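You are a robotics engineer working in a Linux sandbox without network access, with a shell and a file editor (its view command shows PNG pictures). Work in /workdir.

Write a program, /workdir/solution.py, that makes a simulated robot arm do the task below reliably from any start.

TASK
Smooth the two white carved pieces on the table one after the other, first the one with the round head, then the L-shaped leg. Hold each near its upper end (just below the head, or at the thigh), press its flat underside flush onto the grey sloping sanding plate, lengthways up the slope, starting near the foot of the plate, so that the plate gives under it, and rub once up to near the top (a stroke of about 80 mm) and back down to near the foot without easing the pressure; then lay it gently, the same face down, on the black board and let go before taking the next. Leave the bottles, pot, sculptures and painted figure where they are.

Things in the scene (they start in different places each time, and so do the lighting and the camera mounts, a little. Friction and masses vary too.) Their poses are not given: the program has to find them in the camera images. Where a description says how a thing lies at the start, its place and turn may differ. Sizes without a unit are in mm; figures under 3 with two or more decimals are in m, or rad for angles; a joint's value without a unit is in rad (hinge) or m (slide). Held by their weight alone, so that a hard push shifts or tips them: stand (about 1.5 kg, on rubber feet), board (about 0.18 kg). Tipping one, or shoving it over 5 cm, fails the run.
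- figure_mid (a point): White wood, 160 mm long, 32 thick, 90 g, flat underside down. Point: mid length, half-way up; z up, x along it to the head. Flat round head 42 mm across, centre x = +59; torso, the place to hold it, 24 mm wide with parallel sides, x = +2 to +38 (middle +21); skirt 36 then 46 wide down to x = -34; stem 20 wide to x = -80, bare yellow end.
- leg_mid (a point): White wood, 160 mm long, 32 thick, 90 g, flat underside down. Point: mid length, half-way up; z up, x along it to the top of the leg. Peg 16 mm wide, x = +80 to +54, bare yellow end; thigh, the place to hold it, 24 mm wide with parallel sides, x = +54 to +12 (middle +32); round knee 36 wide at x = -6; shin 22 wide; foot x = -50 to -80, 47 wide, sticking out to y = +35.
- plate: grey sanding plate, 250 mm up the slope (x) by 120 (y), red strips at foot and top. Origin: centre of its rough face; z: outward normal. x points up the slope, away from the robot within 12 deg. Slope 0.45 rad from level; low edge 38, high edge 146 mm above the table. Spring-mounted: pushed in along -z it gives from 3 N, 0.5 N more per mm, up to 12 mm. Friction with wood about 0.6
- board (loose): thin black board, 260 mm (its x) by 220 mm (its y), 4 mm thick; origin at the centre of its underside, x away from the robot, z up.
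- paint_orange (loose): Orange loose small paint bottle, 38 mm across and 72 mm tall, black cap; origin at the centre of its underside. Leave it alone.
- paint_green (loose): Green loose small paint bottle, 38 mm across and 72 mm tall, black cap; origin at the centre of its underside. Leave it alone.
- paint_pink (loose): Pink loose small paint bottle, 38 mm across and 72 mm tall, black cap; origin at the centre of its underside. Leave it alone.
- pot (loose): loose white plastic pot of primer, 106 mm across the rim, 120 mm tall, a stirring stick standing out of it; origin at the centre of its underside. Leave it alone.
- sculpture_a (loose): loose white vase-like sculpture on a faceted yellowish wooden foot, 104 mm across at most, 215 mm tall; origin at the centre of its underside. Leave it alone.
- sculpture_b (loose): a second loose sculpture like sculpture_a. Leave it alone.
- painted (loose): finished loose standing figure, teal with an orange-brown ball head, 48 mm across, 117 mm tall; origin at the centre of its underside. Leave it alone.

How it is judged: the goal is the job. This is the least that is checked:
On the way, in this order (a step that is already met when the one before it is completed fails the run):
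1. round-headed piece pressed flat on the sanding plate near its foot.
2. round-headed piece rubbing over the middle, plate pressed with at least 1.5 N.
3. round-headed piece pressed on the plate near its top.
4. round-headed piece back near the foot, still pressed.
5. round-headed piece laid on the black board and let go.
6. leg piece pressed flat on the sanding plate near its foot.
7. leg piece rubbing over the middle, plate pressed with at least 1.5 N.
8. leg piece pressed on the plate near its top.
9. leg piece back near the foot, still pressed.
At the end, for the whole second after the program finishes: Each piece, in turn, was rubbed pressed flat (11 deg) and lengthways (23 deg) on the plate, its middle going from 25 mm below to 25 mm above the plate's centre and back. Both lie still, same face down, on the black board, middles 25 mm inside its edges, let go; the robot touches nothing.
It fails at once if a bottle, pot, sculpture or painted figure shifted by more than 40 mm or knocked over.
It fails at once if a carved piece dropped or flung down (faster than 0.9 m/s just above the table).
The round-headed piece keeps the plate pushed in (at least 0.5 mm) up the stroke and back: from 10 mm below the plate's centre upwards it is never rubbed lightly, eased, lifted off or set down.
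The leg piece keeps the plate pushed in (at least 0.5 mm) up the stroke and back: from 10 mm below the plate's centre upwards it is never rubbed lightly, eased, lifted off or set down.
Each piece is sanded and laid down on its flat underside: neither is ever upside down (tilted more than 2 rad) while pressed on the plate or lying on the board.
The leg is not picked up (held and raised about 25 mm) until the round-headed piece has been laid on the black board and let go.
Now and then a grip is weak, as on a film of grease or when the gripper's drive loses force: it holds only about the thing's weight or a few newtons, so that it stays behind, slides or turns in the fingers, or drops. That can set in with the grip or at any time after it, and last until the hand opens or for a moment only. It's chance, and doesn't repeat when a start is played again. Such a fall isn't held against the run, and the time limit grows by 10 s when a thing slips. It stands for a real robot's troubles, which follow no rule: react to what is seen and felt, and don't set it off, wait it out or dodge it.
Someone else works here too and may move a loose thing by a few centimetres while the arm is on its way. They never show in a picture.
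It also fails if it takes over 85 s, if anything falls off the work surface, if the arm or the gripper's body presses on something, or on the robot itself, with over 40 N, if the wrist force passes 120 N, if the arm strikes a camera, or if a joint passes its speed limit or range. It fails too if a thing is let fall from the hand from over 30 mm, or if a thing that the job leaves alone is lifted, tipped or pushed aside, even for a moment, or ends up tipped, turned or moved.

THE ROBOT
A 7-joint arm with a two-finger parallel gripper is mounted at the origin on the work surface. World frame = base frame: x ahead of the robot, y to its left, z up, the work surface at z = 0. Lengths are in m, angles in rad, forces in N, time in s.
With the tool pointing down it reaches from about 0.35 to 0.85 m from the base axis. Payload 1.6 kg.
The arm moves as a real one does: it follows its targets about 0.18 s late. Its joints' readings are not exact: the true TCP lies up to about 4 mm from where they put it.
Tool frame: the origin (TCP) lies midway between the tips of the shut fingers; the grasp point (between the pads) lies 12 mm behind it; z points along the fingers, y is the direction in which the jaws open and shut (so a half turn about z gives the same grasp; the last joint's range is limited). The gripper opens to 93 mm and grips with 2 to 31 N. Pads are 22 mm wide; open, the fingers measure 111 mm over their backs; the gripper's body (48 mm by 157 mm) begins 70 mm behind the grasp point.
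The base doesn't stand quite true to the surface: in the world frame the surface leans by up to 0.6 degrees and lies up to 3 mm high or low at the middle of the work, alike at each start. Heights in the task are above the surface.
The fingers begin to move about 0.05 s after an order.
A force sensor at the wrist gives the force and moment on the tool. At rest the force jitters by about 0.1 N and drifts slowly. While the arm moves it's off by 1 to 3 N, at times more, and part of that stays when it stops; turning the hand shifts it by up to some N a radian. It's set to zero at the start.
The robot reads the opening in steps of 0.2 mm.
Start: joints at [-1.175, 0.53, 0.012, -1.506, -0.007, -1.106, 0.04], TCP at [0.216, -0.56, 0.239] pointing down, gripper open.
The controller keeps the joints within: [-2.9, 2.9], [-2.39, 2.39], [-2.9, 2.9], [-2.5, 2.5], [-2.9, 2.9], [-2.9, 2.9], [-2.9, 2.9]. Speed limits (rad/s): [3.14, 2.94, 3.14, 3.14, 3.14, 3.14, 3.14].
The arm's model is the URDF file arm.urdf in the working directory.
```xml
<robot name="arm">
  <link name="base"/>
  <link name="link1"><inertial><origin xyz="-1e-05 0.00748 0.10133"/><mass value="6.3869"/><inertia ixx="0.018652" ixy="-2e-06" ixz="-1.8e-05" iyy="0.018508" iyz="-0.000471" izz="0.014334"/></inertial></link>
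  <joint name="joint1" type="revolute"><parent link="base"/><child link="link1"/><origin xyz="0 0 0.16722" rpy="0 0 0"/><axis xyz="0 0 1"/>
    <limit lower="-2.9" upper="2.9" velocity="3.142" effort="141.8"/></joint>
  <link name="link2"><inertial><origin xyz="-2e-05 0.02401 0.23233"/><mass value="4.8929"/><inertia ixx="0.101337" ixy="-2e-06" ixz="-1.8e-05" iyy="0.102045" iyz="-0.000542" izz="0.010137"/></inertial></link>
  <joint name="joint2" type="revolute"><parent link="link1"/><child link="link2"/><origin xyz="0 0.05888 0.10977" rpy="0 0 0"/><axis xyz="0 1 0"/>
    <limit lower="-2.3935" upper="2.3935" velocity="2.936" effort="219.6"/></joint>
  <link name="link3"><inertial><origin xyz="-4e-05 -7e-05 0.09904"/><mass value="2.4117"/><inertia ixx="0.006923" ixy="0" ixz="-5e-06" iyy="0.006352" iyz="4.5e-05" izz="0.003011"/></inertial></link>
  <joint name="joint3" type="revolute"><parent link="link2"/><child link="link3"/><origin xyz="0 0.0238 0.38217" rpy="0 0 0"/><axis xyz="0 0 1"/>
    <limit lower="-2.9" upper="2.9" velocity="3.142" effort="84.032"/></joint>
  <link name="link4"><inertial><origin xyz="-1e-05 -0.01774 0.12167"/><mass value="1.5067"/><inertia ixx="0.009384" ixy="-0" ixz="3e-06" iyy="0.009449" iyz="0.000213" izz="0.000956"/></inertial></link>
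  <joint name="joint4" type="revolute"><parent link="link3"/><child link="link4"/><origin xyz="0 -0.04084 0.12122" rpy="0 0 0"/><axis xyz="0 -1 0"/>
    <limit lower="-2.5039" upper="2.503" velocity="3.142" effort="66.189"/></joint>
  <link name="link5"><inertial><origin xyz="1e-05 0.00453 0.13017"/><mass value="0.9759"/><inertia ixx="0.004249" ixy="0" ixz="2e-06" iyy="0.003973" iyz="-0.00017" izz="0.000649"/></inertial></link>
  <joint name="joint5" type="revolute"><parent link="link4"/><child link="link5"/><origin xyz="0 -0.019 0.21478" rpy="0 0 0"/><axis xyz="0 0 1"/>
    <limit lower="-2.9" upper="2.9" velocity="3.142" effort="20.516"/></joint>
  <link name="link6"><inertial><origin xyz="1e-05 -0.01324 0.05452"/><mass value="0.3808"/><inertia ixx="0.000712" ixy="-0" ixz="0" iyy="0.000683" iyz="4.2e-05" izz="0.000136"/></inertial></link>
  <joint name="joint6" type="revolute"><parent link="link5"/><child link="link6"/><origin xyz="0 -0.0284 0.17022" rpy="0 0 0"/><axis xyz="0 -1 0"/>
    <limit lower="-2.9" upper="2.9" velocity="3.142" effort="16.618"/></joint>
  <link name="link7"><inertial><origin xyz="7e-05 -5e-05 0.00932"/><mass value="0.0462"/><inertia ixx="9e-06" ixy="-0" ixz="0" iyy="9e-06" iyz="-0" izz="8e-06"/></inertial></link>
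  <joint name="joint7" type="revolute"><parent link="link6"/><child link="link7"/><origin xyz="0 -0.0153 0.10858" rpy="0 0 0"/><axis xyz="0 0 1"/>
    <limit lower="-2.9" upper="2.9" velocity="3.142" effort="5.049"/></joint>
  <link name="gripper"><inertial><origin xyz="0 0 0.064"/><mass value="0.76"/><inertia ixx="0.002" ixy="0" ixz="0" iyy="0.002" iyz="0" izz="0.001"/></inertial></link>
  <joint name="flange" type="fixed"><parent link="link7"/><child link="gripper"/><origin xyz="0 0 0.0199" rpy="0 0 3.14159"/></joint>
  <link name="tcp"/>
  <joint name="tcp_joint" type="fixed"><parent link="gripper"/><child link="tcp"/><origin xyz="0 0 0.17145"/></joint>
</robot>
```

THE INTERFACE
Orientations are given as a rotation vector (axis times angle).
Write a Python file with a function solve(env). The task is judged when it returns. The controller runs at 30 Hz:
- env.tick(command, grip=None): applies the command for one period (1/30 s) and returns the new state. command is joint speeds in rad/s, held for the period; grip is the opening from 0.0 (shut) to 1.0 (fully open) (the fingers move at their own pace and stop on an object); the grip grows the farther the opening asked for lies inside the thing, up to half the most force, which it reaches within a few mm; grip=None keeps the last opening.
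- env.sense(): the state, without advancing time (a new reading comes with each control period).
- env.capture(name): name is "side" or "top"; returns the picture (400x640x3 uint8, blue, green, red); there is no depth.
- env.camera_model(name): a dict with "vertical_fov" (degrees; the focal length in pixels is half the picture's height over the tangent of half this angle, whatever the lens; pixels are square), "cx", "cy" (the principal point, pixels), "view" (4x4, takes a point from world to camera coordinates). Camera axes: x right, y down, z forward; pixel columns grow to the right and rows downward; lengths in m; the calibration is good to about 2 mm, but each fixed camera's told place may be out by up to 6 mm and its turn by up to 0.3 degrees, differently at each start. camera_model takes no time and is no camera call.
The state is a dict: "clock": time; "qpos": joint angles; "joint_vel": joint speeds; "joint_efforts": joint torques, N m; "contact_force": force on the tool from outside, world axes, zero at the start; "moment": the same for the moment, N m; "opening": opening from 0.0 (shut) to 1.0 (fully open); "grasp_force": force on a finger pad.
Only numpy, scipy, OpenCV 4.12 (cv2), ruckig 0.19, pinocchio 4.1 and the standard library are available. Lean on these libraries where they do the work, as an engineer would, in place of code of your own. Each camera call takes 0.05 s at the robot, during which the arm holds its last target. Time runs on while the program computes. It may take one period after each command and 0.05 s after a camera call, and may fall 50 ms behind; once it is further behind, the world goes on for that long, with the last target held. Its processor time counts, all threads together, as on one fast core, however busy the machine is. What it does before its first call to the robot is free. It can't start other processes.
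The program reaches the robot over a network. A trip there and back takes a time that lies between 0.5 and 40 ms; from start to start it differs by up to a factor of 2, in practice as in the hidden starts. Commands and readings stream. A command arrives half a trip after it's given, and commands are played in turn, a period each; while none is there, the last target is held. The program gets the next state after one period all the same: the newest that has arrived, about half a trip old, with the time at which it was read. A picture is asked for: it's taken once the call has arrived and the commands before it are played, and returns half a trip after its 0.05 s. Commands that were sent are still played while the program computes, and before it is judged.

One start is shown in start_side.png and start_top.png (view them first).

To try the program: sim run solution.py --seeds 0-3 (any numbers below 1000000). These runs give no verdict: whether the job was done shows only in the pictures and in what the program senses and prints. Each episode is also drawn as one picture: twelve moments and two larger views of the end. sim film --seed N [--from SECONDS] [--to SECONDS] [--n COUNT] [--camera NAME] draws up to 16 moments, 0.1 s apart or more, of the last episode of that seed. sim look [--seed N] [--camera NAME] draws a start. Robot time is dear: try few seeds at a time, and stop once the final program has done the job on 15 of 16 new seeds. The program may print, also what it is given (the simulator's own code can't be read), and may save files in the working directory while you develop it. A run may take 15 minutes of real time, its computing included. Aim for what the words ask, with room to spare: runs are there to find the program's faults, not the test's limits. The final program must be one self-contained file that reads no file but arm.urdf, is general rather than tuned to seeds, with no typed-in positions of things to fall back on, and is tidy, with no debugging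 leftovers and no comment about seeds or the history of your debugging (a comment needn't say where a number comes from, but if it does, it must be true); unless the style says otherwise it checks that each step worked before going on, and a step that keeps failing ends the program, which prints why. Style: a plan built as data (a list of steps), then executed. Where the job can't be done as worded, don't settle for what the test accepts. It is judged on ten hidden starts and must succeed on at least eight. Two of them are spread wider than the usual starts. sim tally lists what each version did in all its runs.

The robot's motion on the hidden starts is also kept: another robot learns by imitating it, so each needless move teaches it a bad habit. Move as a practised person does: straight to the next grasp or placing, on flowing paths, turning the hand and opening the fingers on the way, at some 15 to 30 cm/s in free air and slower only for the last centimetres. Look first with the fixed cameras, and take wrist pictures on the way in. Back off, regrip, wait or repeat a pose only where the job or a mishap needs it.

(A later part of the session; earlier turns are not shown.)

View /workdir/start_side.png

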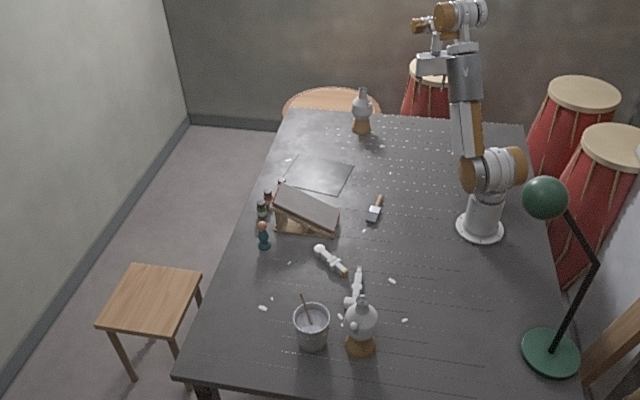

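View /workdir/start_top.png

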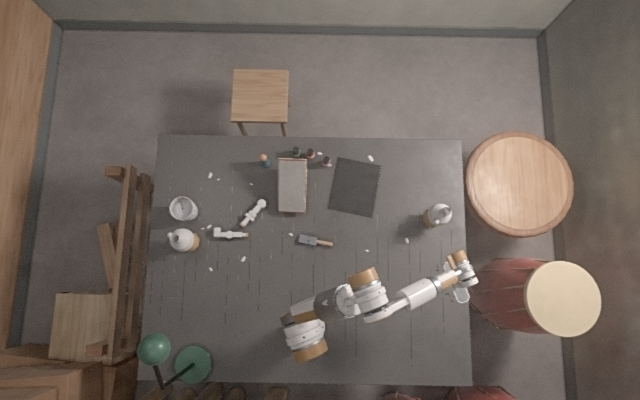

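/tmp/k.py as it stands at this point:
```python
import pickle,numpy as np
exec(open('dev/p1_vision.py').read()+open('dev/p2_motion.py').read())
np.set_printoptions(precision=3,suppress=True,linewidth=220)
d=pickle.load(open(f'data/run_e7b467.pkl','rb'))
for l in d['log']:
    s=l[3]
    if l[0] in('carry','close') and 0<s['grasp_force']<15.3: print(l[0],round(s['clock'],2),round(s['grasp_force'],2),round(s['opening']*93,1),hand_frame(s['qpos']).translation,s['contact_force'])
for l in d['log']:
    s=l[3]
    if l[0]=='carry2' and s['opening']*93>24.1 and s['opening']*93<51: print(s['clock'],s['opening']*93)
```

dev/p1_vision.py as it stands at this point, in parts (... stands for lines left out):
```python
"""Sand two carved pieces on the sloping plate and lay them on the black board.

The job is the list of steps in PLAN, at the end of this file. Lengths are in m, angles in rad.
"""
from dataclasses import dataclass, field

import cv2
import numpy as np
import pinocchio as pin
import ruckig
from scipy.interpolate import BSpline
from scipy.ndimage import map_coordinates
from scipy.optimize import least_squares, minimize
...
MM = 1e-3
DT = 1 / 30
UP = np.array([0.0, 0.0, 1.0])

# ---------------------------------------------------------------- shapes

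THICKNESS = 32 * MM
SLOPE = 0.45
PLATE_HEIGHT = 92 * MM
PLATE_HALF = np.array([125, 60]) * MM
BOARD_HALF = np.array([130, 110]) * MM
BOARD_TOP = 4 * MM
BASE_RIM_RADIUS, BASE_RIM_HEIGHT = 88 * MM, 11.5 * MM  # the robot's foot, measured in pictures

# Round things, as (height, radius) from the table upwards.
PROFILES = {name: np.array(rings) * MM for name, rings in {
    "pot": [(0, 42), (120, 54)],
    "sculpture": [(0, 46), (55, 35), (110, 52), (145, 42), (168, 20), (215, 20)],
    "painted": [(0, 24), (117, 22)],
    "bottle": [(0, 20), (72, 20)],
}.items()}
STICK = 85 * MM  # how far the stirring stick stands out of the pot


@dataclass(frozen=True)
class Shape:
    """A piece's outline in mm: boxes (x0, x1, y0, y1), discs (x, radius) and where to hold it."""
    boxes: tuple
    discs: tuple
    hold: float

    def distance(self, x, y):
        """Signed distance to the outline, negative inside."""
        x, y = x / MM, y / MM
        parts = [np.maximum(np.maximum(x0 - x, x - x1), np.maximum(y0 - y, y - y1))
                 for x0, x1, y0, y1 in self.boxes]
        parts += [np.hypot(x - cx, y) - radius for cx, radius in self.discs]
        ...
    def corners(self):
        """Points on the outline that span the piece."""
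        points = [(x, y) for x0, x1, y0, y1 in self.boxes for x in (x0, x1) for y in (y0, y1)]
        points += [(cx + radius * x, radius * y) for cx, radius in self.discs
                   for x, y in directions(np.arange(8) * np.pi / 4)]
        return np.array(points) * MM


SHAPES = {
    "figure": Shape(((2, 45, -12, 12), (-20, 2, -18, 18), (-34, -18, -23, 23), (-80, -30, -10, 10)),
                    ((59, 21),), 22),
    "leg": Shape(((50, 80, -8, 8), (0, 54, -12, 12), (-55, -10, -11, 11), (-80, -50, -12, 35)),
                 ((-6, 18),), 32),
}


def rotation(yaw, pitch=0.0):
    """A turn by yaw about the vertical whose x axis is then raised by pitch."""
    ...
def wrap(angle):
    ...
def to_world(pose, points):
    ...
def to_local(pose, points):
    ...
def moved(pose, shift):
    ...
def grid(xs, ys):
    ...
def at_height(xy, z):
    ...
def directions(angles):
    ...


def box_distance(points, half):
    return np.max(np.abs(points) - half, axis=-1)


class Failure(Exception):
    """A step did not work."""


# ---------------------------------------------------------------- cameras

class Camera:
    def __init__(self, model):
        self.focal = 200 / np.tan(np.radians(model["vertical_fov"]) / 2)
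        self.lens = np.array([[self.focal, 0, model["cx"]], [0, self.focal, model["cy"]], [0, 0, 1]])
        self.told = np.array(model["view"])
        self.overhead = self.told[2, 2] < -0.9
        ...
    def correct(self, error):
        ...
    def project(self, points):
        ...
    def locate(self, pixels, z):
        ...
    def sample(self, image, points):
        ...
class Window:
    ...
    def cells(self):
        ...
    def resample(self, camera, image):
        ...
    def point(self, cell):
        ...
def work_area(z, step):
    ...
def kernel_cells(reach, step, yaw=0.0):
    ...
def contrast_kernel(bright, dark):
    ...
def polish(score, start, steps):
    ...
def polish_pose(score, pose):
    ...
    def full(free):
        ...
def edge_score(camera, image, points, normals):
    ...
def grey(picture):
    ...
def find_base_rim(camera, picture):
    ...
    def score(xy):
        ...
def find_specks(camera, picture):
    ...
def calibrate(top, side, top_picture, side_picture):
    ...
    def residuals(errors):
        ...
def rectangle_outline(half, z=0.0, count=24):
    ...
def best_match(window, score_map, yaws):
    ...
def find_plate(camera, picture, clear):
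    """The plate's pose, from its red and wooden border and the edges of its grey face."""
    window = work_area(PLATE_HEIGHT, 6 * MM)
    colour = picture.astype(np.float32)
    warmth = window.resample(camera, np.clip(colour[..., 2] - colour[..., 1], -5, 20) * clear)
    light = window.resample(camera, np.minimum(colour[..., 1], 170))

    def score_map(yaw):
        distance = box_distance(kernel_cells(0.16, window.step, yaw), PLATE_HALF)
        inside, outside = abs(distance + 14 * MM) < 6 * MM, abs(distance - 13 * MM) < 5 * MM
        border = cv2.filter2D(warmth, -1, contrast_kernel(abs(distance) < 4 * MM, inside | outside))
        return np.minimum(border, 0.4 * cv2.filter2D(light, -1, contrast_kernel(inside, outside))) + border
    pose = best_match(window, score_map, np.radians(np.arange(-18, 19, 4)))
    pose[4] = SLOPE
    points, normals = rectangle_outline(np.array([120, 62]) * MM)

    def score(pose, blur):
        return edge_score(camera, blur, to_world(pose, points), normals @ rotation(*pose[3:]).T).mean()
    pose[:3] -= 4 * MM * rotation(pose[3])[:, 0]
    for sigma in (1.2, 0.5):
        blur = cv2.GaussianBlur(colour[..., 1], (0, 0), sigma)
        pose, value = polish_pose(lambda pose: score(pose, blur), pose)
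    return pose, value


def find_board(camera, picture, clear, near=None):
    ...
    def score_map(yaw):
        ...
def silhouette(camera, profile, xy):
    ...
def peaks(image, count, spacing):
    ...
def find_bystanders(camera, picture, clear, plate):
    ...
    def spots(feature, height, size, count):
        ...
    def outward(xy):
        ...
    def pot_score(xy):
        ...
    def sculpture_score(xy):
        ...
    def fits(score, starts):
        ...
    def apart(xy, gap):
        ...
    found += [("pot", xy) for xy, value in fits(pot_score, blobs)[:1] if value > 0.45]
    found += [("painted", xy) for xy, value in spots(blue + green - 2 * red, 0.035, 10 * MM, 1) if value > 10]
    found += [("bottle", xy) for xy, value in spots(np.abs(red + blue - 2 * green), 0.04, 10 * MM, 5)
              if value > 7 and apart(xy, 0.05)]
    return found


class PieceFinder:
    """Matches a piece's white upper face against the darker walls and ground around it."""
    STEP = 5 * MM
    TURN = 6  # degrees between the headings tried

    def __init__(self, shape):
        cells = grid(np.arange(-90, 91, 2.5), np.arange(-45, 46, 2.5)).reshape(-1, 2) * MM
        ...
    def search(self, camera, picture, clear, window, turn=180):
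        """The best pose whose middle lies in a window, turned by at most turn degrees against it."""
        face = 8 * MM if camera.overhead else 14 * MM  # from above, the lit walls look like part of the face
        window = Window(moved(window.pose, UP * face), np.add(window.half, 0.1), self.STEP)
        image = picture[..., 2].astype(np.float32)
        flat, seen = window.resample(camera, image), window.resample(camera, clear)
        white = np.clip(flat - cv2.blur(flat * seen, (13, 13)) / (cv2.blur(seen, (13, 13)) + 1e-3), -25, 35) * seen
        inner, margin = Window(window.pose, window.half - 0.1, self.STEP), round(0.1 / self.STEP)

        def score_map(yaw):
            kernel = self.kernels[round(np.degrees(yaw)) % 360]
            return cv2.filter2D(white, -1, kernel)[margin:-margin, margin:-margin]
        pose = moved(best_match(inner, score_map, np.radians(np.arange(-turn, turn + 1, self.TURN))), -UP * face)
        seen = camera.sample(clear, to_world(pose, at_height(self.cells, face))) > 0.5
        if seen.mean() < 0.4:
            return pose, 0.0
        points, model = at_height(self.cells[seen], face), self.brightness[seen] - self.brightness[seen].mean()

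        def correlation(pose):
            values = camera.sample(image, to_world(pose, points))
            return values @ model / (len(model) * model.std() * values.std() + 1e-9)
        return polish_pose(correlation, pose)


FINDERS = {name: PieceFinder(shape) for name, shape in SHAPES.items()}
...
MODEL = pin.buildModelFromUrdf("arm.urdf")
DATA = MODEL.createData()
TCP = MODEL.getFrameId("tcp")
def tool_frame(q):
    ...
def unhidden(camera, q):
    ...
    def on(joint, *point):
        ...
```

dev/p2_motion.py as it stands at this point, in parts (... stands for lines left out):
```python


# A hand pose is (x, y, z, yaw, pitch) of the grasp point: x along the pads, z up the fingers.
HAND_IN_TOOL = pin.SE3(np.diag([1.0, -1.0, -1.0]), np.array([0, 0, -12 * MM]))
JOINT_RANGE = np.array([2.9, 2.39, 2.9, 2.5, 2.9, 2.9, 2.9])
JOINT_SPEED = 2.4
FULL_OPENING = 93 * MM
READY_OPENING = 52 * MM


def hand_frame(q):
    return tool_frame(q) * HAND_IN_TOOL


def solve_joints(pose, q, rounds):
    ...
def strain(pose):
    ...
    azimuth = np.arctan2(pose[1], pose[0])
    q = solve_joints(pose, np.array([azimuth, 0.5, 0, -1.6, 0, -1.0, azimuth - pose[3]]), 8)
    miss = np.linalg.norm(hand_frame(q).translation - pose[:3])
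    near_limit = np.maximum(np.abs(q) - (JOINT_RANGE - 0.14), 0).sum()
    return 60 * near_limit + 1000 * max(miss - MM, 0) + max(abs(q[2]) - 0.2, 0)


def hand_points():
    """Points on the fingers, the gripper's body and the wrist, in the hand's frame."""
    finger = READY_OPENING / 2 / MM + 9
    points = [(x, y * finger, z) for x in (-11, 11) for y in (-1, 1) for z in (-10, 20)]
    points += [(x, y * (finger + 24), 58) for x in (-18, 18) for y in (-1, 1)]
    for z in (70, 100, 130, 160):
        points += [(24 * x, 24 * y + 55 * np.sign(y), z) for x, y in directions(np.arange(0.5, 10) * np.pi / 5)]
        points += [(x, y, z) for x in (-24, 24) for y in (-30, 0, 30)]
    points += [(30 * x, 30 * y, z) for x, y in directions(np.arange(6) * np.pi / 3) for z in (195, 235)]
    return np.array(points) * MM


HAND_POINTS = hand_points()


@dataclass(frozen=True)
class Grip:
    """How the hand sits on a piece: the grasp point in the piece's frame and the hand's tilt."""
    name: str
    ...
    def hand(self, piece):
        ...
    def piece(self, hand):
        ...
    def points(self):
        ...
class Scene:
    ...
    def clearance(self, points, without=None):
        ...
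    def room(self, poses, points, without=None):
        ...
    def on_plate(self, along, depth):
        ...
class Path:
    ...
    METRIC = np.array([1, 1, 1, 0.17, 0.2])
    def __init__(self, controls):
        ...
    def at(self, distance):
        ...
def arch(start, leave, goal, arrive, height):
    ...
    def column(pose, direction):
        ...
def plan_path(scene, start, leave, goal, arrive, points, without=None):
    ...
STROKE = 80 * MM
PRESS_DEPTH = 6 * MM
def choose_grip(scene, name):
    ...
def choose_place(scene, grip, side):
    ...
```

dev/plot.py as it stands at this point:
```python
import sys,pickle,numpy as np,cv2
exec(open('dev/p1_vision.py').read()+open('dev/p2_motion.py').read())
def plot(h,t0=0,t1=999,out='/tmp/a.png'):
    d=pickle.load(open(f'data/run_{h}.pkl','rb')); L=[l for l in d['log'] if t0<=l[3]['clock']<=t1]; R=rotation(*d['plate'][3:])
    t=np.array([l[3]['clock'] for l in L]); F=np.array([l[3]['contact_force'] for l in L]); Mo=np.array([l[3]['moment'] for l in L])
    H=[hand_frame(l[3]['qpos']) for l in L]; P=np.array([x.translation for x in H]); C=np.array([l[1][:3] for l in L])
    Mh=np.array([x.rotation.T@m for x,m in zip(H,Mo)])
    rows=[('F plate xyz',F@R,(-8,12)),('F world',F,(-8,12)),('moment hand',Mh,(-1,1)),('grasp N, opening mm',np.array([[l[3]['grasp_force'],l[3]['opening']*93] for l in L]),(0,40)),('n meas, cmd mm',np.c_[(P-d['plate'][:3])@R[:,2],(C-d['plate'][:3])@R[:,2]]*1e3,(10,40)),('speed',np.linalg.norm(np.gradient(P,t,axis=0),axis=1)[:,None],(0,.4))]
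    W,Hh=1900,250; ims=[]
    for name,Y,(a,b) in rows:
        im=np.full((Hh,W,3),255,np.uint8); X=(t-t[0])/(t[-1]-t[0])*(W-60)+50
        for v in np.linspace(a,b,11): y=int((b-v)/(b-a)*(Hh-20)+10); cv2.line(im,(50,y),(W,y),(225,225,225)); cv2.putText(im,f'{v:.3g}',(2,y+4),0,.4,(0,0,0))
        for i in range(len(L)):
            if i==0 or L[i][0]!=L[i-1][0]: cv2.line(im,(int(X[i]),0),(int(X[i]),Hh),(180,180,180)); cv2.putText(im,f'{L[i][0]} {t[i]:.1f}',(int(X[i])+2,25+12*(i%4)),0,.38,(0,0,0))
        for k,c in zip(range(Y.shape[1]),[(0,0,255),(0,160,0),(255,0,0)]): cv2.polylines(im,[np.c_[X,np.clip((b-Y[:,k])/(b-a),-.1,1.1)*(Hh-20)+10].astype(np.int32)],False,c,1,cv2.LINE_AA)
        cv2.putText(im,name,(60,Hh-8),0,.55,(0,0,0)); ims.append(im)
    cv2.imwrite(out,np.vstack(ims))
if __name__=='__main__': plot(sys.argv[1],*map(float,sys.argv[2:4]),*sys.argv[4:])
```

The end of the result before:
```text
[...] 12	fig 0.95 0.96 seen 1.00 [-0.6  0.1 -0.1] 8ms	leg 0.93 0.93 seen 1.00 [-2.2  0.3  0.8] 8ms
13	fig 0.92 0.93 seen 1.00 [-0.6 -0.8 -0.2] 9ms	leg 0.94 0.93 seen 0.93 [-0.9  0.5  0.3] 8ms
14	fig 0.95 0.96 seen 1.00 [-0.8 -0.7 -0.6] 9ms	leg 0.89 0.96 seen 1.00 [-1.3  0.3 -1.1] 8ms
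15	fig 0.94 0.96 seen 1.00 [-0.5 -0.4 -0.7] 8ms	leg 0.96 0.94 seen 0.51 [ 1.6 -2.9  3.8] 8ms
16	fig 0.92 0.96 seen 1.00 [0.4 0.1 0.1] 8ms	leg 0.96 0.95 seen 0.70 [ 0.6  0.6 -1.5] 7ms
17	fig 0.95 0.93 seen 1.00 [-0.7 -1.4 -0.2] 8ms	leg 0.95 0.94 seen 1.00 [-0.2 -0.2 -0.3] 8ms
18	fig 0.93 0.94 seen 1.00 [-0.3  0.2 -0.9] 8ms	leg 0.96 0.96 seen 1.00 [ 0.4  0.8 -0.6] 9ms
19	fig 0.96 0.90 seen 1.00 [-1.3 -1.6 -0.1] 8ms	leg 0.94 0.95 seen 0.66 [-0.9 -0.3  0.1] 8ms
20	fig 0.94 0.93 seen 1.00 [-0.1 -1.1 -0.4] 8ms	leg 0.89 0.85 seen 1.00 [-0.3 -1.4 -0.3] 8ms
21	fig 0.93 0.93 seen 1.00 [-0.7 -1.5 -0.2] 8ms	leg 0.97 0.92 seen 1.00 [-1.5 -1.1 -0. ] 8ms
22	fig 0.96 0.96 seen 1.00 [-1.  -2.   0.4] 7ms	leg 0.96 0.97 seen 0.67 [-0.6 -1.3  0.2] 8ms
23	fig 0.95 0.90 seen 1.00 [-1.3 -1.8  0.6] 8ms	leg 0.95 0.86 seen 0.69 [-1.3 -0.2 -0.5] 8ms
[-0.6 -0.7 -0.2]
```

```bash
cd /workdir; python3 - <<'E'
s=open('dev/p1_vision.py').read()
s=s.replace("face = 8 * MM if camera.overhead","face = 10 * MM if camera.overhead")
s=s.replace("from dataclasses import dataclass, field\n","from collections import Counter, deque\nfrom dataclasses import dataclass, replace\n")
s=s.replace('''    """A piece's outline in mm: boxes (x0, x1, y0, y1), discs (x, radius) and where to hold it."""
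    boxes: tuple
    discs: tuple
    hold: float
''','''    """A piece's outline in mm: boxes (x0, x1, y0, y1) and discs (x, radius); the x at which it is
    held for sanding, and other places by which it can be drawn out of a tight spot."""
    boxes: tuple
    discs: tuple
    hold: float
    other_holds: tuple
''').replace("((59, 21),), 22)","((59, 21),), 22, (-57, 59))").replace("((-6, 18),), 32)","((-6, 18),), 32, (-35, -6, 67))")
s=s.replace('''        return np.array(points) * MM

''','''        return np.array(points) * MM

    def width(self, along):
        """The opening at which the pads stop when they are centred on x = along."""
        low, high = along / MM - 11, along / MM + 11
        widths = [y1 - y0 for x0, x1, y0, y1 in self.boxes if x0 < high and low < x1]
        widths += [2 * np.sqrt(max(radius ** 2 - (np.clip(cx, low, high) - cx) ** 2, 0)) for cx, radius in self.discs]
        return max(widths) * MM

''')
s=s.replace('''    return pose, value


def find_board''','''    if value < 0.35:
        raise Failure("the sanding plate is not seen")
    return pose


def find_board''')
s=s.replace('''class PieceFinder''','''def hide_bystanders(camera, clear, bystanders):
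    """Mark as hidden whatever lies behind the bystanders."""
    circle = directions(np.arange(12) * np.pi / 6)
    for kind, xy in bystanders:
        rings = [camera.project(at_height(xy + (radius + 4 * MM) * circle, z)) for z, radius in PROFILES[kind]]
        for pair in zip(rings, rings[1:]):
            cv2.fillConvexPoly(clear, cv2.convexHull(np.round(np.vstack(pair)).astype(np.int32)), 0)


class PieceFinder''')
open('dev/p1_vision.py','w').write(s)

s=open('dev/p2_motion.py').read()
a=s.index('def hand_points'); 
s=s[:a].replace("READY_OPENING = 52 * MM\n","FINGER_GAP = 14 * MM  # beside a piece, when the hand is open around it\n")+'''def hand_points(opening):
    """Points on the fingers, the gripper's body and the wrist, in the hand's frame."""
    finger = opening / 2 / MM + 9
    points = [(x, y * finger, z) for x in (-11, 11) for y in (-1, 1) for z in (-10, 20)]
    points += [(x, y * (finger + 24), 58) for x in (-18, 18) for y in (-1, 1)]
    for z in (70, 100, 130, 160):
        points += [(24 * x, 24 * y + 55 * np.sign(y), z) for x, y in directions(np.arange(0.5, 10) * np.pi / 5)]
        points += [(x, y, z) for x in (-24, 24) for y in (-30, 0, 30)]
    points += [(30 * x, 30 * y, z) for x, y in directions(np.arange(6) * np.pi / 3) for z in (195, 235)]
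    return np.array(points) * MM


class Grip:
    """How the hand sits on a piece: where along it (in mm), and how far tilted about the jaws' axis."""

    def __init__(self, name, hold, tilt):
        self.name, self.hold, self.tilt = name, hold, tilt
        self.point = np.array([hold + 4 * np.sin(tilt), 0, 6 + 8 * abs(tilt)]) * MM
        self.width = SHAPES[name].width(hold * MM)
        self.opening = self.width + 2 * FINGER_GAP
        self.empty = hand_points(self.opening)
        underside = to_world(self.piece(np.zeros(5)), at_height(SHAPES[name].corners(), -THICKNESS / 2))
        self.loaded = np.vstack([self.empty, underside])

    def hand(self, piece):
        """The hand's pose for a pose of the piece."""
        return np.r_[to_world(piece, self.point), piece[3], piece[4] + self.tilt]

    def piece(self, hand):
        """The piece's pose for a pose of the hand."""
        turned = np.r_[hand[:4], hand[4] - self.tilt]
        return np.r_[to_world(turned, -self.point), turned[3:]]


# ---------------------------------------------------------------- the scene and paths through it

@dataclass
class Scene:
    """Where things are. A piece's pose is that of its middle, half-way up."""
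    plate: np.ndarray
    board: np.ndarray
    bystanders: list
    pieces: dict

    def clearance(self, points, without):
        """Each point's distance to the nearest thing, leaving out one piece."""
        z = points[..., 2]
        footprint = to_local(np.r_[self.plate[:4], 0], points)[..., :2] - [5 * MM, 0]
        gaps = [np.maximum(box_distance(footprint, STAND_HALF), to_local(self.plate, points)[..., 2])]
        for kind, xy in self.bystanders:
            heights, radii = PROFILES[kind].T
            aside = np.hypot(points[..., 0] - xy[0], points[..., 1] - xy[1]) - np.interp(z, heights, radii)
            gaps.append(np.maximum(aside, z - heights[-1] - STICK * (kind == "pot")))
        for name, pose in self.pieces.items():
            if name != without:
                x, y, above = np.moveaxis(to_local(pose, points), -1, 0)
                gaps.append(np.maximum(SHAPES[name].distance(x, y), above - THICKNESS / 2))
        return np.min(gaps, axis=0)

    def room(self, hands, points, without):
        """The least clearance of points carried by the hand, for each of several hand poses."""
        return self.clearance(np.array([to_world(hand, points) for hand in hands]), without).min(axis=-1)

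    def on_plate(self, along, depth):
        """The pose of a piece lying lengthways on the plate, pushed in by depth."""
        return np.r_[to_world(self.plate, [along, 0, THICKNESS / 2 - depth]), self.plate[3:]]

    def inside_board(self, piece):
        """How far inside the board's edges a piece's middle lies."""
        return -box_distance(to_local(self.board, piece[:3])[:2], BOARD_HALF)

    def resting(self, piece):
        """A piece's pose with the height it has when it lies on the table or the board."""
        return np.r_[piece[:2], THICKNESS / 2 + BOARD_TOP * (self.inside_board(piece) > 0), piece[3], 0]


class Path:
    """A smooth curve of hand poses, by distance; turning counts as distance too."""
    METRIC = np.array([1, 1, 1, 0.17, 0.2])

    def __init__(self, controls):
        degree = min(3, len(controls) - 1)
        knots = np.r_[[0] * degree, np.linspace(0, 1, len(controls) - degree + 1), [1] * degree]
        self.poses = BSpline(knots, np.array(controls), degree)(np.linspace(0, 1, 300))
        steps = np.linalg.norm(np.diff(self.poses, axis=0) * self.METRIC, axis=1)
        self.distances = np.r_[0, np.cumsum(steps + 1e-9)]
        self.length = self.distances[-1]

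    def at(self, distance):
        return np.stack([np.interp(distance, self.distances, column) for column in self.poses.T], axis=-1)


def way_out(scene, pose, other, height, least_rise):
    """Control poses from one end of a path up to about a height: straight up, or, from the plate,
    off along its normal and then sideways towards the other end."""
    here, there = to_local(scene.plate, pose[:3]), to_local(scene.plate, other[:3])
    if box_distance(here[:2], PLATE_HALF) < 0 and here[2] < 0.05:
        _, across, normal = rotation(*scene.plate[3:]).T
        lifted = moved(pose, normal * 0.05 + UP * max(height - pose[2] - 0.08, 0))
        aside = moved(lifted, across * np.clip(0.6 * there[1], -0.14, 0.14))
        return [pose, moved(pose, normal * 0.025), lifted, aside]
    rise = max(height - pose[2], least_rise)
    return [pose, moved(pose, UP * rise / 2), moved(pose, UP * rise)] if rise > 0 else [pose]


def plan_path(scene, start, goal, points, without, drop=0.05):
    """The lowest arch that keeps the points clear of everything, or else the one that comes least
    close. It comes down on the goal from at least the height drop."""
    tried = []
    for height in np.arange(0.08, 0.33, 0.03):
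        first = way_out(scene, start, goal, height, 0.05 * (start[2] < 0.07))
        last = way_out(scene, goal, start, height, drop)[::-1]
        across = []
        for share in (0.25, 0.75):
            pose = first[-1] + (last[0] - first[-1]) * share
            radius = np.hypot(*first[-1][:2]) * (1 - share) + np.hypot(*last[0][:2]) * share
            pose[:2] *= max(1.0, min(radius, 0.5) / np.hypot(*pose[:2]))  # swing round the robot's base
            across.append(pose)
        path = Path(first + across + last)
        distances = np.linspace(0, path.length, 8 + int(path.length / 0.03))
        room = scene.room(path.at(distances), points, without)
        from_ends = np.minimum(room[0] + 0.15 * distances, room[-1] + 0.15 * distances[::-1])
        shortfall = np.max(np.minimum(from_ends - 4 * MM, 22 * MM) - room)
        if shortfall <= 0:
            return path
        tried.append((shortfall + 0.01 * height, path))
    return min(tried, key=lambda attempt: attempt[0])[1]


STROKE = 80 * MM
PRESS_FORCE = 6.2  # N
PLATE_PRELOAD, PLATE_SPRING = 3.0, 0.5 / MM  # N, N/m
PRESS_DEPTH = (PRESS_FORCE - PLATE_PRELOAD) / PLATE_SPRING
TIGHT = 9 * MM  # the hand is not put closer than this to a neighbouring thing
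TILTS = (0, -0.12, 0.12, -0.24, 0.24, -0.36, 0.36)
GRIPS = {(name, hold): [Grip(name, hold, tilt) for tilt in TILTS]
         for name, shape in SHAPES.items() for hold in (shape.hold, *shape.other_holds)}


def choose_grip(scene, name, holds, for_sanding):
    """The grip and hand pose that best clear the neighbours and suit the arm, or None if none does."""
    piece, best, least = scene.pieces[name], None, 6.0
    azimuth = np.arctan2(piece[1], piece[0])
    for grip in (grip for hold in holds for grip in GRIPS[name, hold]):
        cost = 4 * abs(grip.tilt)
        if cost >= least:
            continue
        room = scene.room([moved(grip.hand(piece), UP * rise) for rise in (0, 0.03)], grip.empty, name).min()
        if room < TIGHT:
            continue
        cost += max(18 * MM - room, 0) / (4 * MM)
        if for_sanding:
            cost += max(strain(grip.hand(scene.on_plate(end * STROKE / 2, PRESS_DEPTH))) for end in (-1, 1))
        for turn in wrap(piece[3] - azimuth) + np.array([0, -2, 2]) * np.pi:
            if abs(turn) < np.pi + 0.1:
                hand = grip.hand(np.r_[piece[:3], azimuth + turn, piece[4]])
                total = cost + strain(hand)
                if total < least:
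                    best, least = (grip, hand), total
    return best


def choose_place(scene, grip, side):
    """Where to lay the held piece: lengthways on the right (-1) or left (+1) half of the board."""
    best, least = None, np.inf
    for x in (0, -20, 20):
        for y in (42, 30, 54, 18, -42, -54):
            piece = np.r_[to_world(scene.board, [x * MM, side * y * MM, THICKNESS / 2]), scene.board[3], 0]
            cost = abs(x) / 40 + abs(y - 42) / 20
            if cost < least:
                room = scene.room([grip.hand(piece)], grip.loaded, grip.name)[0]
                cost += max(18 * MM - room, 0) / (3 * MM) + strain(grip.hand(piece))
                if cost < least:
                    best, least = piece, cost
    return best


def spots_around(scene, grip, piece, clutter, reach):
    """Bare, roomy places near a piece's pose to which it could be moved without turning, nearest first."""
    shape = SHAPES[grip.name]
    proper = GRIPS[grip.name, shape.hold][0]
    outline = at_height(shape.corners(), -THICKNESS / 2)
    for radius in np.arange(0.0, reach, 0.025):
        turns = np.linspace(0, 2 * np.pi, 1 if radius == 0 else 12, endpoint=False)
        spots = [scene.resting(moved(piece, shift)) for shift in at_height(radius * directions(turns), 0.0)]
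        rooms = scene.room([proper.hand(spot) for spot in spots], proper.loaded, grip.name)
        for index in np.argsort(-rooms):
            spot = spots[index]
            if (rooms[index] > 22 * MM and abs(scene.inside_board(spot)) > 0.085 and 0.4 < np.hypot(*spot[:2]) < 0.75
                    and not clutter(to_world(spot, outline))):
                yield spot
'''
s=s.replace("# A hand pose is","# A hand pose is")
open('dev/p2_motion.py','w').write(s)
s=open('dev/p1_vision.py').read()
s=s.replace("BOARD_HALF = np","STAND_HALF = np.array([122, 68]) * MM  # its footprint, measured in pictures\nBOARD_HALF = np")
open('dev/p1_vision.py','w').write(s)
E
cat > dev/p3_job.py <<'E'


# ---------------------------------------------------------------- moving and feeling

FAST = 0.28  # m/s in free air
FIRM = 10.0  # N on a pad; a sound grip gives about 15


class Robot:
    """Streams hand poses to the arm and watches the grip and the wrist force."""

    def __init__(self, env):
        self.env, self.state = env, env.sense()
        self.q = np.array(self.state["qpos"])
        hand = hand_frame(self.q)
        self.pose = np.r_[hand.translation, pin.rpy.matrixToRpy(hand.rotation)[2], 0.0]
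        self.velocity = np.zeros(5)
        self.opening = FULL_OPENING
        self.forces = deque([np.zeros(3)] * 10, maxlen=10)
        self.width = None  # of what the fingers should be holding
        self.patience = 0  # periods of weak grip that are let pass
        self.weak_for = 0

    @property
    def position(self):
        """Where the hand is; it trails the commanded pose."""
        return hand_frame(np.array(self.state["qpos"])).translation

    @property
    def gap(self):
        return self.state["opening"] * FULL_OPENING

    @property
    def speed(self):
        return np.linalg.norm(self.velocity * Path.METRIC)

    def force(self, samples=2):
        return np.mean(list(self.forces)[-samples:], axis=0)

    def usual_force(self):
        """The force felt just before the latest readings."""
        return np.median(list(self.forces)[:-3], axis=0)

    def tick(self, pose=None):
        pose = self.pose if pose is None else pose
        step = solve_joints(pose, self.q, 2) - self.q
        step *= min(1.0, JOINT_SPEED * DT / (np.abs(step).max() + 1e-12))
        step = np.clip(self.q + step, 0.03 - JOINT_RANGE, JOINT_RANGE - 0.03) - self.q
        self.q, self.velocity, self.pose = self.q + step, (pose - self.pose) / DT, pose
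        self.state = self.env.tick(step / DT, self.opening / FULL_OPENING)
        self.forces.append(np.array(self.state["contact_force"]))
        self.weak_for = self.weak_for + 1 if self.state["grasp_force"] < FIRM else 0
        if self.width is not None:
            if self.gap < self.width - 3 * MM:
                raise Failure("the piece left the fingers")
            if self.weak_for > self.patience:
                raise Failure("the grip went weak")

    def wait(self, seconds):
        for _ in range(round(seconds / DT)):
            self.tick()

    def glide(self, start, end, speed, end_speed):
        """Jerk-limited distances, one per period, that carry on from the present speed."""
        motion, profile = ruckig.InputParameter(1), ruckig.Trajectory(1)
        reachable = np.sqrt(self.speed ** 2 + 0.4 * (end - start))
        motion.current_position, motion.current_velocity = [start], [self.speed]
        motion.target_position, motion.target_velocity = [end], [min(end_speed, reachable)]
        motion.max_velocity, motion.max_jerk = [speed], [5.0]
        motion.max_acceleration, motion.min_acceleration = [0.7], [-0.5]
        ruckig.Ruckig(1).calculate(motion, profile)
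        for time in np.arange(DT, profile.duration + DT, DT):
            distance = profile.at_time(time)[0][0]
            yield distance
            if distance >= end:
                return

    def travel(self, path, stages, distance=0.0, guarded=True):
        """Follow a path in stages of (distance short of its end, top speed, speed on getting there);
        returns the distance covered. A bump ends the travel."""
        for short, speed, end_speed in stages:
            if distance < path.length - short:
                for distance in self.glide(distance, path.length - short, speed, end_speed):
                    self.tick(path.at(distance))
                    if guarded and distance > 0.06 and np.linalg.norm(self.force(1) - self.usual_force()) > 8:
                        self.width = None
                        self.tick(np.r_[self.position - self.velocity[:3] * DT, self.pose[3:]])
                        self.velocity = np.zeros(5)
                        raise Failure("the hand bumped into something")
        return distance

    def go(self, *poses, speed=0.15):
        self.travel(Path([self.pose, *poses]), [(0, speed, 0)], guarded=False)

    def brake(self):
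        while self.speed > 0.06:
            self.tick(self.pose + self.velocity * DT * (1 - 0.06 / self.speed))
        self.velocity = np.zeros(5)

    def close(self):
        """Shut the fingers softly until they stop; returns the opening."""
        for _ in range(30):
            self.opening = max(self.opening - 4 * MM, 0.0)
            before = self.gap
            self.tick()
            if self.state["grasp_force"] > 1.5 and abs(self.gap - before) < 0.3 * MM:
                break
        self.opening = 0.0
        return self.gap

    def open(self, opening):
        self.width, self.opening = None, opening
        for _ in range(15):
            self.tick()
            if self.gap > opening - 8 * MM:
                return


# ---------------------------------------------------------------- the steps

class Job:
    """The steps of the plan. Each raises Failure unless it worked."""
    SIDES = {"figure": -1, "leg": 1}  # the first piece goes to the far half of the board
    LOOK_SHORT = 0.085  # the last look is taken this far short of the grasp

    def __init__(self, env):
        self.env, self.robot = env, Robot(env)
        self.cameras = {name: Camera(env.camera_model(name)) for name in ("top", "side")}
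        self.scene = self.edges = self.grip = self.grasped_at = self.free_force = None
        self.sanded = set()

    def look(self, name):
        """A camera, its picture, and where in it neither the arm nor a bystander is in the way."""
        camera, picture = self.cameras[name], self.env.capture(name)
        clear = unhidden(camera, np.array(self.env.sense()["qpos"]))
        hide_bystanders(camera, clear, self.scene.bystanders)
        return camera, picture, clear

    def track(self, name, view):
        """Update a piece's pose from a view; returns whether it was seen near where it last lay."""
        pose, quality = FINDERS[name].search(*view, Window(self.scene.pieces[name], (0.06, 0.06), 0), turn=30)
        if quality > 0.78:
            self.scene.pieces[name] = self.scene.resting(pose)
        return quality > 0.78

    def track_board(self, view):
        pose, quality = find_board(*view, near=self.scene.board)
        if quality > 0.3:
            self.scene.board = pose

    def clutter(self, points):
        """Whether something unlisted, such as a tool, lies at these points."""
        return np.mean(self.cameras["top"].sample(self.edges, points) > 0.5) > 0.1

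    def choose(self, name):
        return choose_grip(self.scene, name, [SHAPES[name].hold], name not in self.sanded)

    def survey(self, _):
        top, side = self.cameras["top"], self.cameras["side"]
        picture = self.env.capture("top")
        calibrate(top, side, picture, self.env.capture("side"))
        clear = unhidden(top, self.robot.q)
        plate = find_plate(top, picture, clear)
        board, quality = find_board(top, picture, clear)
        if quality < 0.25:
            raise Failure("the board is not seen")
        self.scene = Scene(plate, board, find_bystanders(top, picture, clear, plate), {})
        for name in SHAPES:
            if not self.search(name, (top, picture, clear)):
                raise Failure(f"the {name} is not seen")
        for name, pose in self.scene.pieces.items():
            hide_piece(top, clear, name, pose)
        self.edges = find_edges(picture) * clear

    def search(self, name, view):
        """Find a piece anywhere on the table; returns whether it was seen."""
        camera, picture, clear = view
        clear = clear.copy()
        for other, pose in self.scene.pieces.items():
            if other != name:
                hide_piece(camera, clear, other, pose, margin=0.0)
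        pose, quality = FINDERS[name].search(camera, picture, clear, work_area(THICKNESS / 2, 0))
        if quality > 0.8:
            self.scene.pieces[name] = self.scene.resting(pose)
        return quality > 0.8

    def make_room(self, name):
        """If the hand does not fit at the place to hold, draw the piece clear by another part."""
        if self.choose(name):
            return
        holds = SHAPES[name].other_holds
        self.approach(name, lambda: choose_grip(self.scene, name, holds, False))
        self.grasp(name)
        robot, grip = self.robot, self.grip
        piece = grip.piece(robot.pose)
        for spot in spots_around(self.scene, grip, piece, self.clutter, 0.2):
            ends = [moved(hand, UP * 10 * MM) for hand in (robot.pose, grip.hand(spot))]
            room = self.scene.room(np.linspace(*ends, 8), grip.loaded, name)
            if room.min() > min(room[0], TIGHT) - MM:
                robot.travel(Path([robot.pose, *ends, moved(grip.hand(spot), UP * 4 * MM)]), [(0, 0.12, 0.012)])
                self.put_down(spot)
                return
        raise Failure("there is no free place to draw it to")

    def reach(self, name):
        self.approach(name, lambda: self.choose(name))

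    def approach(self, name, choose):
        """Bring the open fingers astride a piece, with a last look from the side on the way down."""
        def aim():
            chosen = choose()
            if chosen is None:
                raise Failure("the hand does not fit where the piece lies")
            self.grip, robot.opening = chosen[0], chosen[0].opening
            return chosen[1]
        robot = self.robot
        goal = aim()
        path = plan_path(self.scene, robot.pose, goal, self.grip.empty, None if self.far(goal) else name, drop=0.1)
        distance = robot.travel(path, [(self.LOOK_SHORT, FAST, 0.15)])
        planned_for = self.scene.pieces[name]
        self.track(name, self.look("side"))
        if np.linalg.norm((self.scene.pieces[name] - planned_for) * [1, 1, 0, 0.08, 0]) < 5 * MM:
            self.scene.pieces[name] = planned_for
        else:
            goal = aim()
            goal[3] = robot.pose[3] + wrap(goal[3] - robot.pose[3])
            ahead = robot.pose + robot.velocity * 0.08
            path, distance = Path([robot.pose, ahead, moved(goal, UP * 0.06), moved(goal, UP * 0.04), goal]), 0.0
        robot.travel(path, [(0.028, 0.15, 0.06), (0, 0.06, 0)], distance)

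    def far(self, goal):
        return False

    def grasp(self, name):
        """Close on the piece. If the fingers stop on a wider part, shift along it and close again."""
        robot, grip = self.robot, self.grip
        for _ in range(3):
            gap = robot.close()
            if abs(gap - grip.width) < 1.5 * MM:
                robot.width, robot.patience, robot.weak_for = gap, 1, 0
                self.grasped_at = robot.pose
                self.scene.pieces[name] = grip.piece(robot.pose)
                return
            robot.open(grip.opening)
            offsets = sorted(np.arange(-24, 25) * MM, key=abs)
            fitting = [o for o in offsets if abs(SHAPES[name].width(grip.hold * MM + o) - gap) < 1.5 * MM]
            if not fitting:
                break
            robot.go(moved(robot.pose, -fitting[0] * rotation(robot.pose[3])[:, 0]))
        raise Failure(f"the fingers stopped at {gap / MM:.0f} mm, not on the place to hold")

    def carry(self, goal, end_speed):
        """Take the held piece to a hand pose; the last centimetres are slow."""
        robot = self.robot
        path = plan_path(self.scene, robot.pose, goal, self.grip.loaded, self.grip.name)
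        distance = robot.travel(path, [(path.length - 0.02, FAST, 0.14)])
        robot.patience = 4
        robot.travel(path, [(0.012, FAST, 0.06), (0, 0.06, end_speed)], distance)

    def fetch_to_plate(self, name):
        self.free_force = None
        self.carry(self.grip.hand(self.scene.on_plate(-STROKE / 2, -9 * MM)), 0.02)

    def depth(self, position):
        """How deep in the plate the held piece should be, by the geometry, with the hand at a position."""
        return self.grip.point[2] + THICKNESS / 2 - to_local(self.scene.plate, position)[2]

    def pressure(self, samples):
        return (self.robot.force(samples) - self.free_force) @ rotation(*self.scene.plate[3:])[:, 2]

    def press(self, name):
        """Lower the piece onto the plate and push until the plate gives with the wanted force."""
        robot = self.robot
        along, depth = to_local(self.scene.plate, self.grip.piece(robot.pose)[:3])[0], self.depth(robot.pose[:3])
        readings = []
        for _ in range(90):
            if self.free_force is None:
                wanted, readings = np.inf, readings + [robot.force(1)]
                if len(readings) == 10:
                    self.free_force = np.median(readings[-6:], axis=0)
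            else:
                shortfall = PRESS_FORCE - self.pressure(2)
                wanted = self.depth(robot.position) + shortfall / PLATE_SPRING
                if abs(shortfall) < 0.7 and abs(wanted - depth) < MM:
                    break
            depth += np.clip(0.5 * (wanted - depth), -0.02 * DT, 0.02 * DT)
            if depth > PRESS_DEPTH + 5.5 * MM:
                raise Failure("the plate does not push back")
            robot.tick(self.grip.hand(self.scene.on_plate(along, depth)))
        else:
            raise Failure("the pressure does not settle")

    def rub(self, name):
        """One stroke up the plate and back, at the depth found by pressing."""
        robot = self.robot
        robot.patience = np.inf  # while the pressure holds, the stroke is not broken off
        along, depth = to_local(self.scene.plate, self.grip.piece(robot.pose)[:3])[0], self.depth(robot.pose[:3])
        ends = [STROKE / 2, -STROKE / 2] if along < -STROKE / 2 + 3 * MM else [-STROKE / 2, STROKE / 2, -STROKE / 2]
        for end in ends:
            robot.velocity = np.zeros(5)
            for distance in robot.glide(0, abs(end - along), 0.08, 0):
                if self.pressure(4) < PRESS_FORCE - 1.5:
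                    depth = min(depth + 0.01 * DT, PRESS_DEPTH + 5.5 * MM)
                robot.tick(self.grip.hand(self.scene.on_plate(along + np.sign(end - along) * distance, depth)))
                if self.pressure(6) < PLATE_PRELOAD:
                    raise Failure("the pressure was lost during the stroke")
            along = end
        self.sanded.add(name)
        self.track_board(self.look("top"))
        robot.patience = 1
        robot.wait(2 * DT)

    def lay(self, name):
        place = choose_place(self.scene, self.grip, self.SIDES[name])
        self.carry(moved(self.grip.hand(place), UP * 4 * MM), 0.012)
        self.put_down(place)

    def put_down(self, place):
        """Lower the piece until it is felt to rest, and let go. Pushing on levels a piece that has
        turned in the fingers."""
        robot, floor = self.robot, self.grip.hand(place)[2]
        robot.patience, readings = np.inf, []
        while robot.pose[2] > floor - 9 * MM:
            robot.tick(moved(robot.pose, -UP * 0.012 * DT))
            readings.append(robot.force(1)[2])
            push = readings[-1] - np.median(readings[2:8]) if len(readings) > 6 else 0.0
            if push > (1.5 if robot.position[2] < floor + 2 * MM else 5.0):
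                break
        else:
            raise Failure("the piece met no support")
        robot.pose = np.r_[robot.pose[:2], robot.position[2], robot.pose[3:]]
        robot.open(self.grip.opening)
        self.scene.pieces[self.grip.name] = place

    def glance(self, name):
        """Look again at the next piece while the arm is away from it."""
        view = self.look("top")
        self.track(name, view) or self.search(name, view)

    def withdraw(self, _):
        """Lift the hand away and see that both pieces lie on the board."""
        self.stand_aside(self.scene.board[:3], 1, 0.3)
        view = self.look("top")
        self.track_board(view)
        for name in SHAPES:
            if not (self.track(name, view) and self.scene.inside_board(self.scene.pieces[name]) > 30 * MM):
                print(f"the {name} is not seen lying well inside the board")

    def stand_aside(self, point, side, angle):
        """Take the empty hand up and round the base, so that the top camera sees a point."""
        robot = self.robot
        azimuth = np.arctan2(point[1], point[0]) + side * angle
        yaw = np.clip(robot.pose[3], azimuth - 2.2, azimuth + 2.2)
        goal = np.r_[np.clip(np.hypot(*robot.pose[:2]), 0.45, 0.6) * directions(azimuth), 0.25, yaw, 0]
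        robot.travel(plan_path(self.scene, robot.pose, goal, self.grip.empty, self.grip.name, drop=0), [(0, FAST, 0)])
        robot.wait(0.1)

    # -- mishaps

    def recover(self, name, step):
        """Get back to a known state after a failed step; returns the step to go on with."""
        robot, grip = self.robot, self.grip
        robot.width = None
        robot.brake()
        held = robot.opening == 0 and robot.gap > 12 * MM
        if held and step in (Job.press, Job.rub) and self.regrip_on_plate():
            return Job.lay if name in self.sanded else Job.press
        if held and np.linalg.norm(robot.pose[:3] - self.grasped_at[:3]) < 0.04:
            robot.go(self.grasped_at)
            robot.wait(0.15)
            robot.open(grip.opening)
            return Job.make_room if step is Job.make_room else Job.grasp
        if robot.opening == 0 and robot.gap > 12 * MM:
            self.set_down_hanging(name)
        self.find_again(name)
        if name in self.sanded and self.scene.inside_board(self.scene.pieces[name]) > 40 * MM:
            return None
        return Job.make_room

    def regrip_on_plate(self):
        """Renew the grip at the foot of the plate, quickly: let go for long, the piece slides off."""
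        robot, grip = self.robot, self.grip
        foot = grip.hand(self.scene.on_plate(-STROKE / 2, self.depth(robot.pose[:3])))
        robot.go(foot, speed=0.08)
        robot.go(grip.hand(self.scene.on_plate(-STROKE / 2, 0.0)), speed=0.04)
        robot.wait(0.2)
        robot.opening = grip.width + 6 * MM
        robot.wait(2 * DT)
        robot.opening = 0.0
        robot.wait(0.25)
        if robot.gap < 12 * MM:
            return False
        robot.width, robot.patience, robot.weak_for = robot.gap, 4, 0
        return True

    def set_down_hanging(self, name):
        """Set down a piece that may hang from the fingers, sweeping forwards so that it trails flat."""
        robot, grip = self.robot, self.grip
        level = grip.piece(np.r_[robot.pose[:4], grip.tilt])
        hanging = np.vstack([grip.loaded, at_height(grid([-0.03, 0.03], [-0.02, 0.03]).reshape(-1, 2), -0.11)])
        places = [] if name in self.sanded else spots_around(self.scene, grip, level, self.clutter, 0.3)
        for place in chain(places, [choose_place(self.scene, grip, self.SIDES[name])]):
            forward = rotation(place[3])[:, 0]
            sweep = [moved(grip.hand(place), UP * up - forward * back)
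                     for back, up in ((0.11, 0.115), (0.07, 0.09), (0.015, 0.06), (0.0, 0.02), (0.0, 0.005))]
            if self.scene.room(sweep[:3], hanging, name).min() > TIGHT and strain(sweep[0]) < 1:
                break
        robot.width, robot.patience = robot.gap, np.inf
        try:
            robot.travel(plan_path(self.scene, robot.pose, sweep[0], hanging, name, drop=0), [(0, 0.2, 0)])
            robot.travel(Path(sweep), [(0.015, 0.12, 0.04), (0, 0.04, 0.012)])
            self.put_down(place)
        except Failure as failure:
            print(f"  while setting it down: {failure}")
            robot.width = None
            robot.brake()

    def find_again(self, name):
        """Lift the open hand and find the piece: from the side if it stayed put, else from above."""
        robot = self.robot
        lost_at = robot.pose[:3]
        robot.open(self.grip.opening)
        if lost_at[2] < 0.09:
            robot.go(moved(robot.pose, UP * (0.11 - lost_at[2])), speed=0.2)
            robot.wait(0.15)
            if self.track(name, self.look("side")):
                return
        away = -np.sign(lost_at[1])
        for side in (away, -away):
            self.stand_aside(lost_at, side, 0.55)
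            view = self.look("top")
            self.track_board(view)
            if self.search(name, view):
                return
        raise Abort(f"the {name} is not seen lying on its underside")


# ---------------------------------------------------------------- the plan

def handling(name):
    return [(step, name) for step in
            (Job.make_room, Job.reach, Job.grasp, Job.fetch_to_plate, Job.press, Job.rub, Job.lay)]


PLAN = [(Job.survey, None), *handling("figure"), (Job.glance, "leg"), *handling("leg"), (Job.withdraw, None)]
SANDING = (Job.fetch_to_plate, Job.press, Job.rub)
TRIES = 5


def solve(env):
    job, index, failures = Job(env), 0, Counter()
    try:
        while index < len(PLAN):
            step, name = PLAN[index]
            index += 1
            if step in SANDING and name in job.sanded:
                continue
            try:
                step(job, name)
            except Failure as failure:
                print(f"{env.sense()['clock']:.1f} s, {step.__name__} {name or ''}: {failure}")
                failures[step, name] += 1
                if failures[step, name] >= TRIES:
                    raise Abort(f"{step.__name__} keeps failing") from failure
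                if name is None:
                    index -= 1
                else:
                    resume = job.recover(name, step)
                    index = PLAN.index((resume, name)) if resume else PLAN.index((Job.lay, name)) + 1
    except Abort as reason:
        print(f"stopped: {reason}")
    else:
        print("both pieces are sanded and lie on the board")
E
python3 - <<'E'
s=open('/workdir/dev/p1_vision.py').read()
s=s.replace('''    """A step did not work."""
''','''    """A step did not work."""


class Abort(Exception):
    """The job cannot be finished."""
''').replace("from dataclasses import dataclass, replace\n","from dataclasses import dataclass\nfrom itertools import chain\n")
s=s.replace('''class PieceFinder''','''def hide_piece(camera, clear, name, pose, margin=20 * MM):
    """Mark a piece and a margin around it as hidden."""
    cells = grid(np.arange(-104, 105, 2), np.arange(-60, 61, 2)).reshape(-1, 2) * MM
    cells = cells[SHAPES[name].distance(*cells.T) < margin]
    columns, rows = np.round(camera.project(to_world(pose, at_height(cells, 8 * MM)))).astype(int).T
    clear[rows.clip(0, 399), columns.clip(0, 639)] = 0


def find_edges(picture):
    """A picture that is 1 close to strong edges."""
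    return cv2.dilate(cv2.Canny(cv2.GaussianBlur(picture, (0, 0), 1.0), 60, 100), np.ones((5, 5))) / np.float32(255)


class PieceFinder''')
open('/workdir/dev/p1_vision.py','w').write(s)
s=open('/workdir/dev/p3_job.py').read()
s=s.replace("None if self.far(goal) else name","name").replace('''    def far(self, goal):
        return False

''','')
open('/workdir/dev/p3_job.py','w').write(s)
E
cat > dev/wrap.py <<'E'


# ---- development wrapper: logs everything
import pickle,hashlib,time,sys,traceback
_solve=solve
class Env:
    def __init__(s,env): s.e=env; s.log=[]; s.pics=[]; s.job=None; s.hook=None
    def tag(s):
        f=sys._getframe(2); t='?'
        while f:
            if f.f_code.co_name=='solve' and 'job' in f.f_locals: s.job=f.f_locals['job']; break
            t=f.f_code.co_name; f=f.f_back
        return t
    def tick(s,c,g=None):
        t=s.tag()
        st=s.hook(s,t,c,g) if s.hook else s.e.tick(c,g)
        s.log.append((t,s.job.robot.pose.copy(),s.job.robot.q.copy(),st)); return st
    def sense(s): return s.e.sense()
    def camera_model(s,n): return s.e.camera_model(n)
    def capture(s,n):
        im=s.e.capture(n); s.pics.append((s.tag(),n,im,s.e.sense())); return im
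NOTES=[]
def _spy(cls,name,fn):
    f=getattr(cls,name)
    def g(self,*a,**k):
        r=f(self,*a,**k); fn(self,a,r); return r
    setattr(cls,name,g)
_spy(PieceFinder,'search',lambda s,a,r:NOTES.append(f"{'T' if a[0].overhead else 'S'}{r[1]:.2f}/{np.linalg.norm(r[0][:2]-a[3].pose[:2])*1e3:.0f}"))
HOOK=None
def solve(env):
    e=Env(env); e.hook=HOOK
    try: _solve(e)
    except Exception: traceback.print_exc(file=sys.stdout)
    j=e.job; h=hashlib.md5(str(env.camera_model('top')['view'].round(4)).encode()).hexdigest()[:6]
    L=e.log; N=rotation(*j.scene.plate[3:]); out=[]
    from itertools import groupby
    for tag,g in groupby(enumerate(L),lambda l:l[1][0]):
        g=list(g); i0=g[0][0]; g=[l for _,l in g]
        if tag=='press': base=np.median([l[3]['contact_force'] for l in g[4:10]],0) if len(g)>9 and L[i0-1][0]!='recover' else base
        if tag=='rub':
            F=(np.array([l[3]['contact_force'] for l in g])-base)@N[:,2]; P=to_local(j.scene.plate,np.array([hand_frame(l[3]['qpos']).translation for l in g]))*1e3
            out.append(f'rub F {F.min():.1f}..{F.max():.1f} n {P[:,2].mean():.1f} stroke {np.ptp(P[:,0]):.0f}')
    weak=[(l[0],round(l[3]['clock'],2),round(l[3]['grasp_force'],1)) for l in L if l[0] in('fetch_to_plate','press','rub') and l[3]['grasp_force']<13]
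    print('LOG',h,'|',' '.join(NOTES),'|','; '.join(out),'| weak',len(weak),weak[:4],'| inside',[round(j.scene.inside_board(p)*1e3) for p in j.scene.pieces.values()])
    pickle.dump(dict(log=L,pics=e.pics,top=j.cameras['top'].matrix,side=j.cameras['side'].matrix,top_m=env.camera_model('top'),side_m=env.camera_model('side'),plate=j.scene.plate,scene=(j.scene.plate,j.scene.board,j.scene.bystanders,j.scene.pieces)),open(f'data/run_{h}.pkl','wb'))
E
cat > dev/build.sh <<'E'
cd /workdir; cat dev/p1_vision.py dev/p2_motion.py dev/p3_job.py > solution.py; cat solution.py dev/wrap.py > logged.py
E
sh dev/build.sh; sim run logged.py --seeds 2,3,13
```

```text
seed 2: ran (34.21 s, 0.53 s of it while the program computed)
  peaks (forces smoothed over 0.04 s; joint_speed as a share of its limit): {'wrist_N': 17.99, 'joint_speed': 0.57}; upsets: ['figure was moved 19 mm at 3.9 s']
  printed:
    5.9 s, fetch_to_plate figure: the grip went weak
    both pieces are sanded and lie on the board
    LOG 6236c3 | T0.95/305 T0.96/337 S0.96/19 T0.95/1 S0.91/1 T0.95/4 T0.96/4 | rub F 5.2..6.9 n 15.7 stroke 80; rub F 4.7..6.4 n 16.3 stroke 79 | weak 2 [('fetch_to_plate', 5.88, 8.2), ('fetch_to_plate', 5.92, 6.4)] | inside [64, 72]
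seed 3: ran (32.49 s, 0.52 s of it while the program computed)
  peaks (forces smoothed over 0.04 s; joint_speed as a share of its limit): {'wrist_N': 14.2, 'joint_speed': 0.58}; upsets: ['figure was moved 25 mm at 3.5 s']
  printed:
    both pieces are sanded and lie on the board
    LOG 012205 | T0.95/304 T0.96/210 S0.94/24 T0.97/1 S0.96/1 T0.95/5 T0.96/4 | rub F 5.1..6.5 n 16.8 stroke 79; rub F 5.8..7.2 n 15.3 stroke 79 | weak 0 [] | inside [63, 72]
seed 13: ran (49.37 s, 0.66 s of it while the program computed)
  peaks (forces smoothed over 0.04 s; joint_speed as a share of its limit): {'wrist_N': 20.65, 'joint_speed': 0.38}; upsets: ['figure was moved 32 mm at 2.9 s']
  printed:
    3.7 s, reach figure: the hand does not fit where the piece lies
    9.4 s, make_room figure: the grip went weak
    19.5 s, press figure: the plate does not push back
    both pieces are sanded and lie on the board
    LOG 7c51c9 | T0.92/110 T0.94/509 S0.86/33 T0.85/82 S0.85/1 S0.88/2 S0.95/1 T0.93/0 S0.94/2 S0.96/2 T0.96/7 T0.97/4 | rub F 5.2..6.8 n 14.6 stroke 80; rub F 5.2..6.6 n 17.1 stroke 79 | weak 0 [] | inside [69, 67]
seed 2 drawn, picture: /workdir/pics/film_37_2.png
seed 3 drawn, picture: /workdir/pics/film_37_3.png
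seed 13 drawn, picture: /workdir/pics/film_37_13.png
3 run
```

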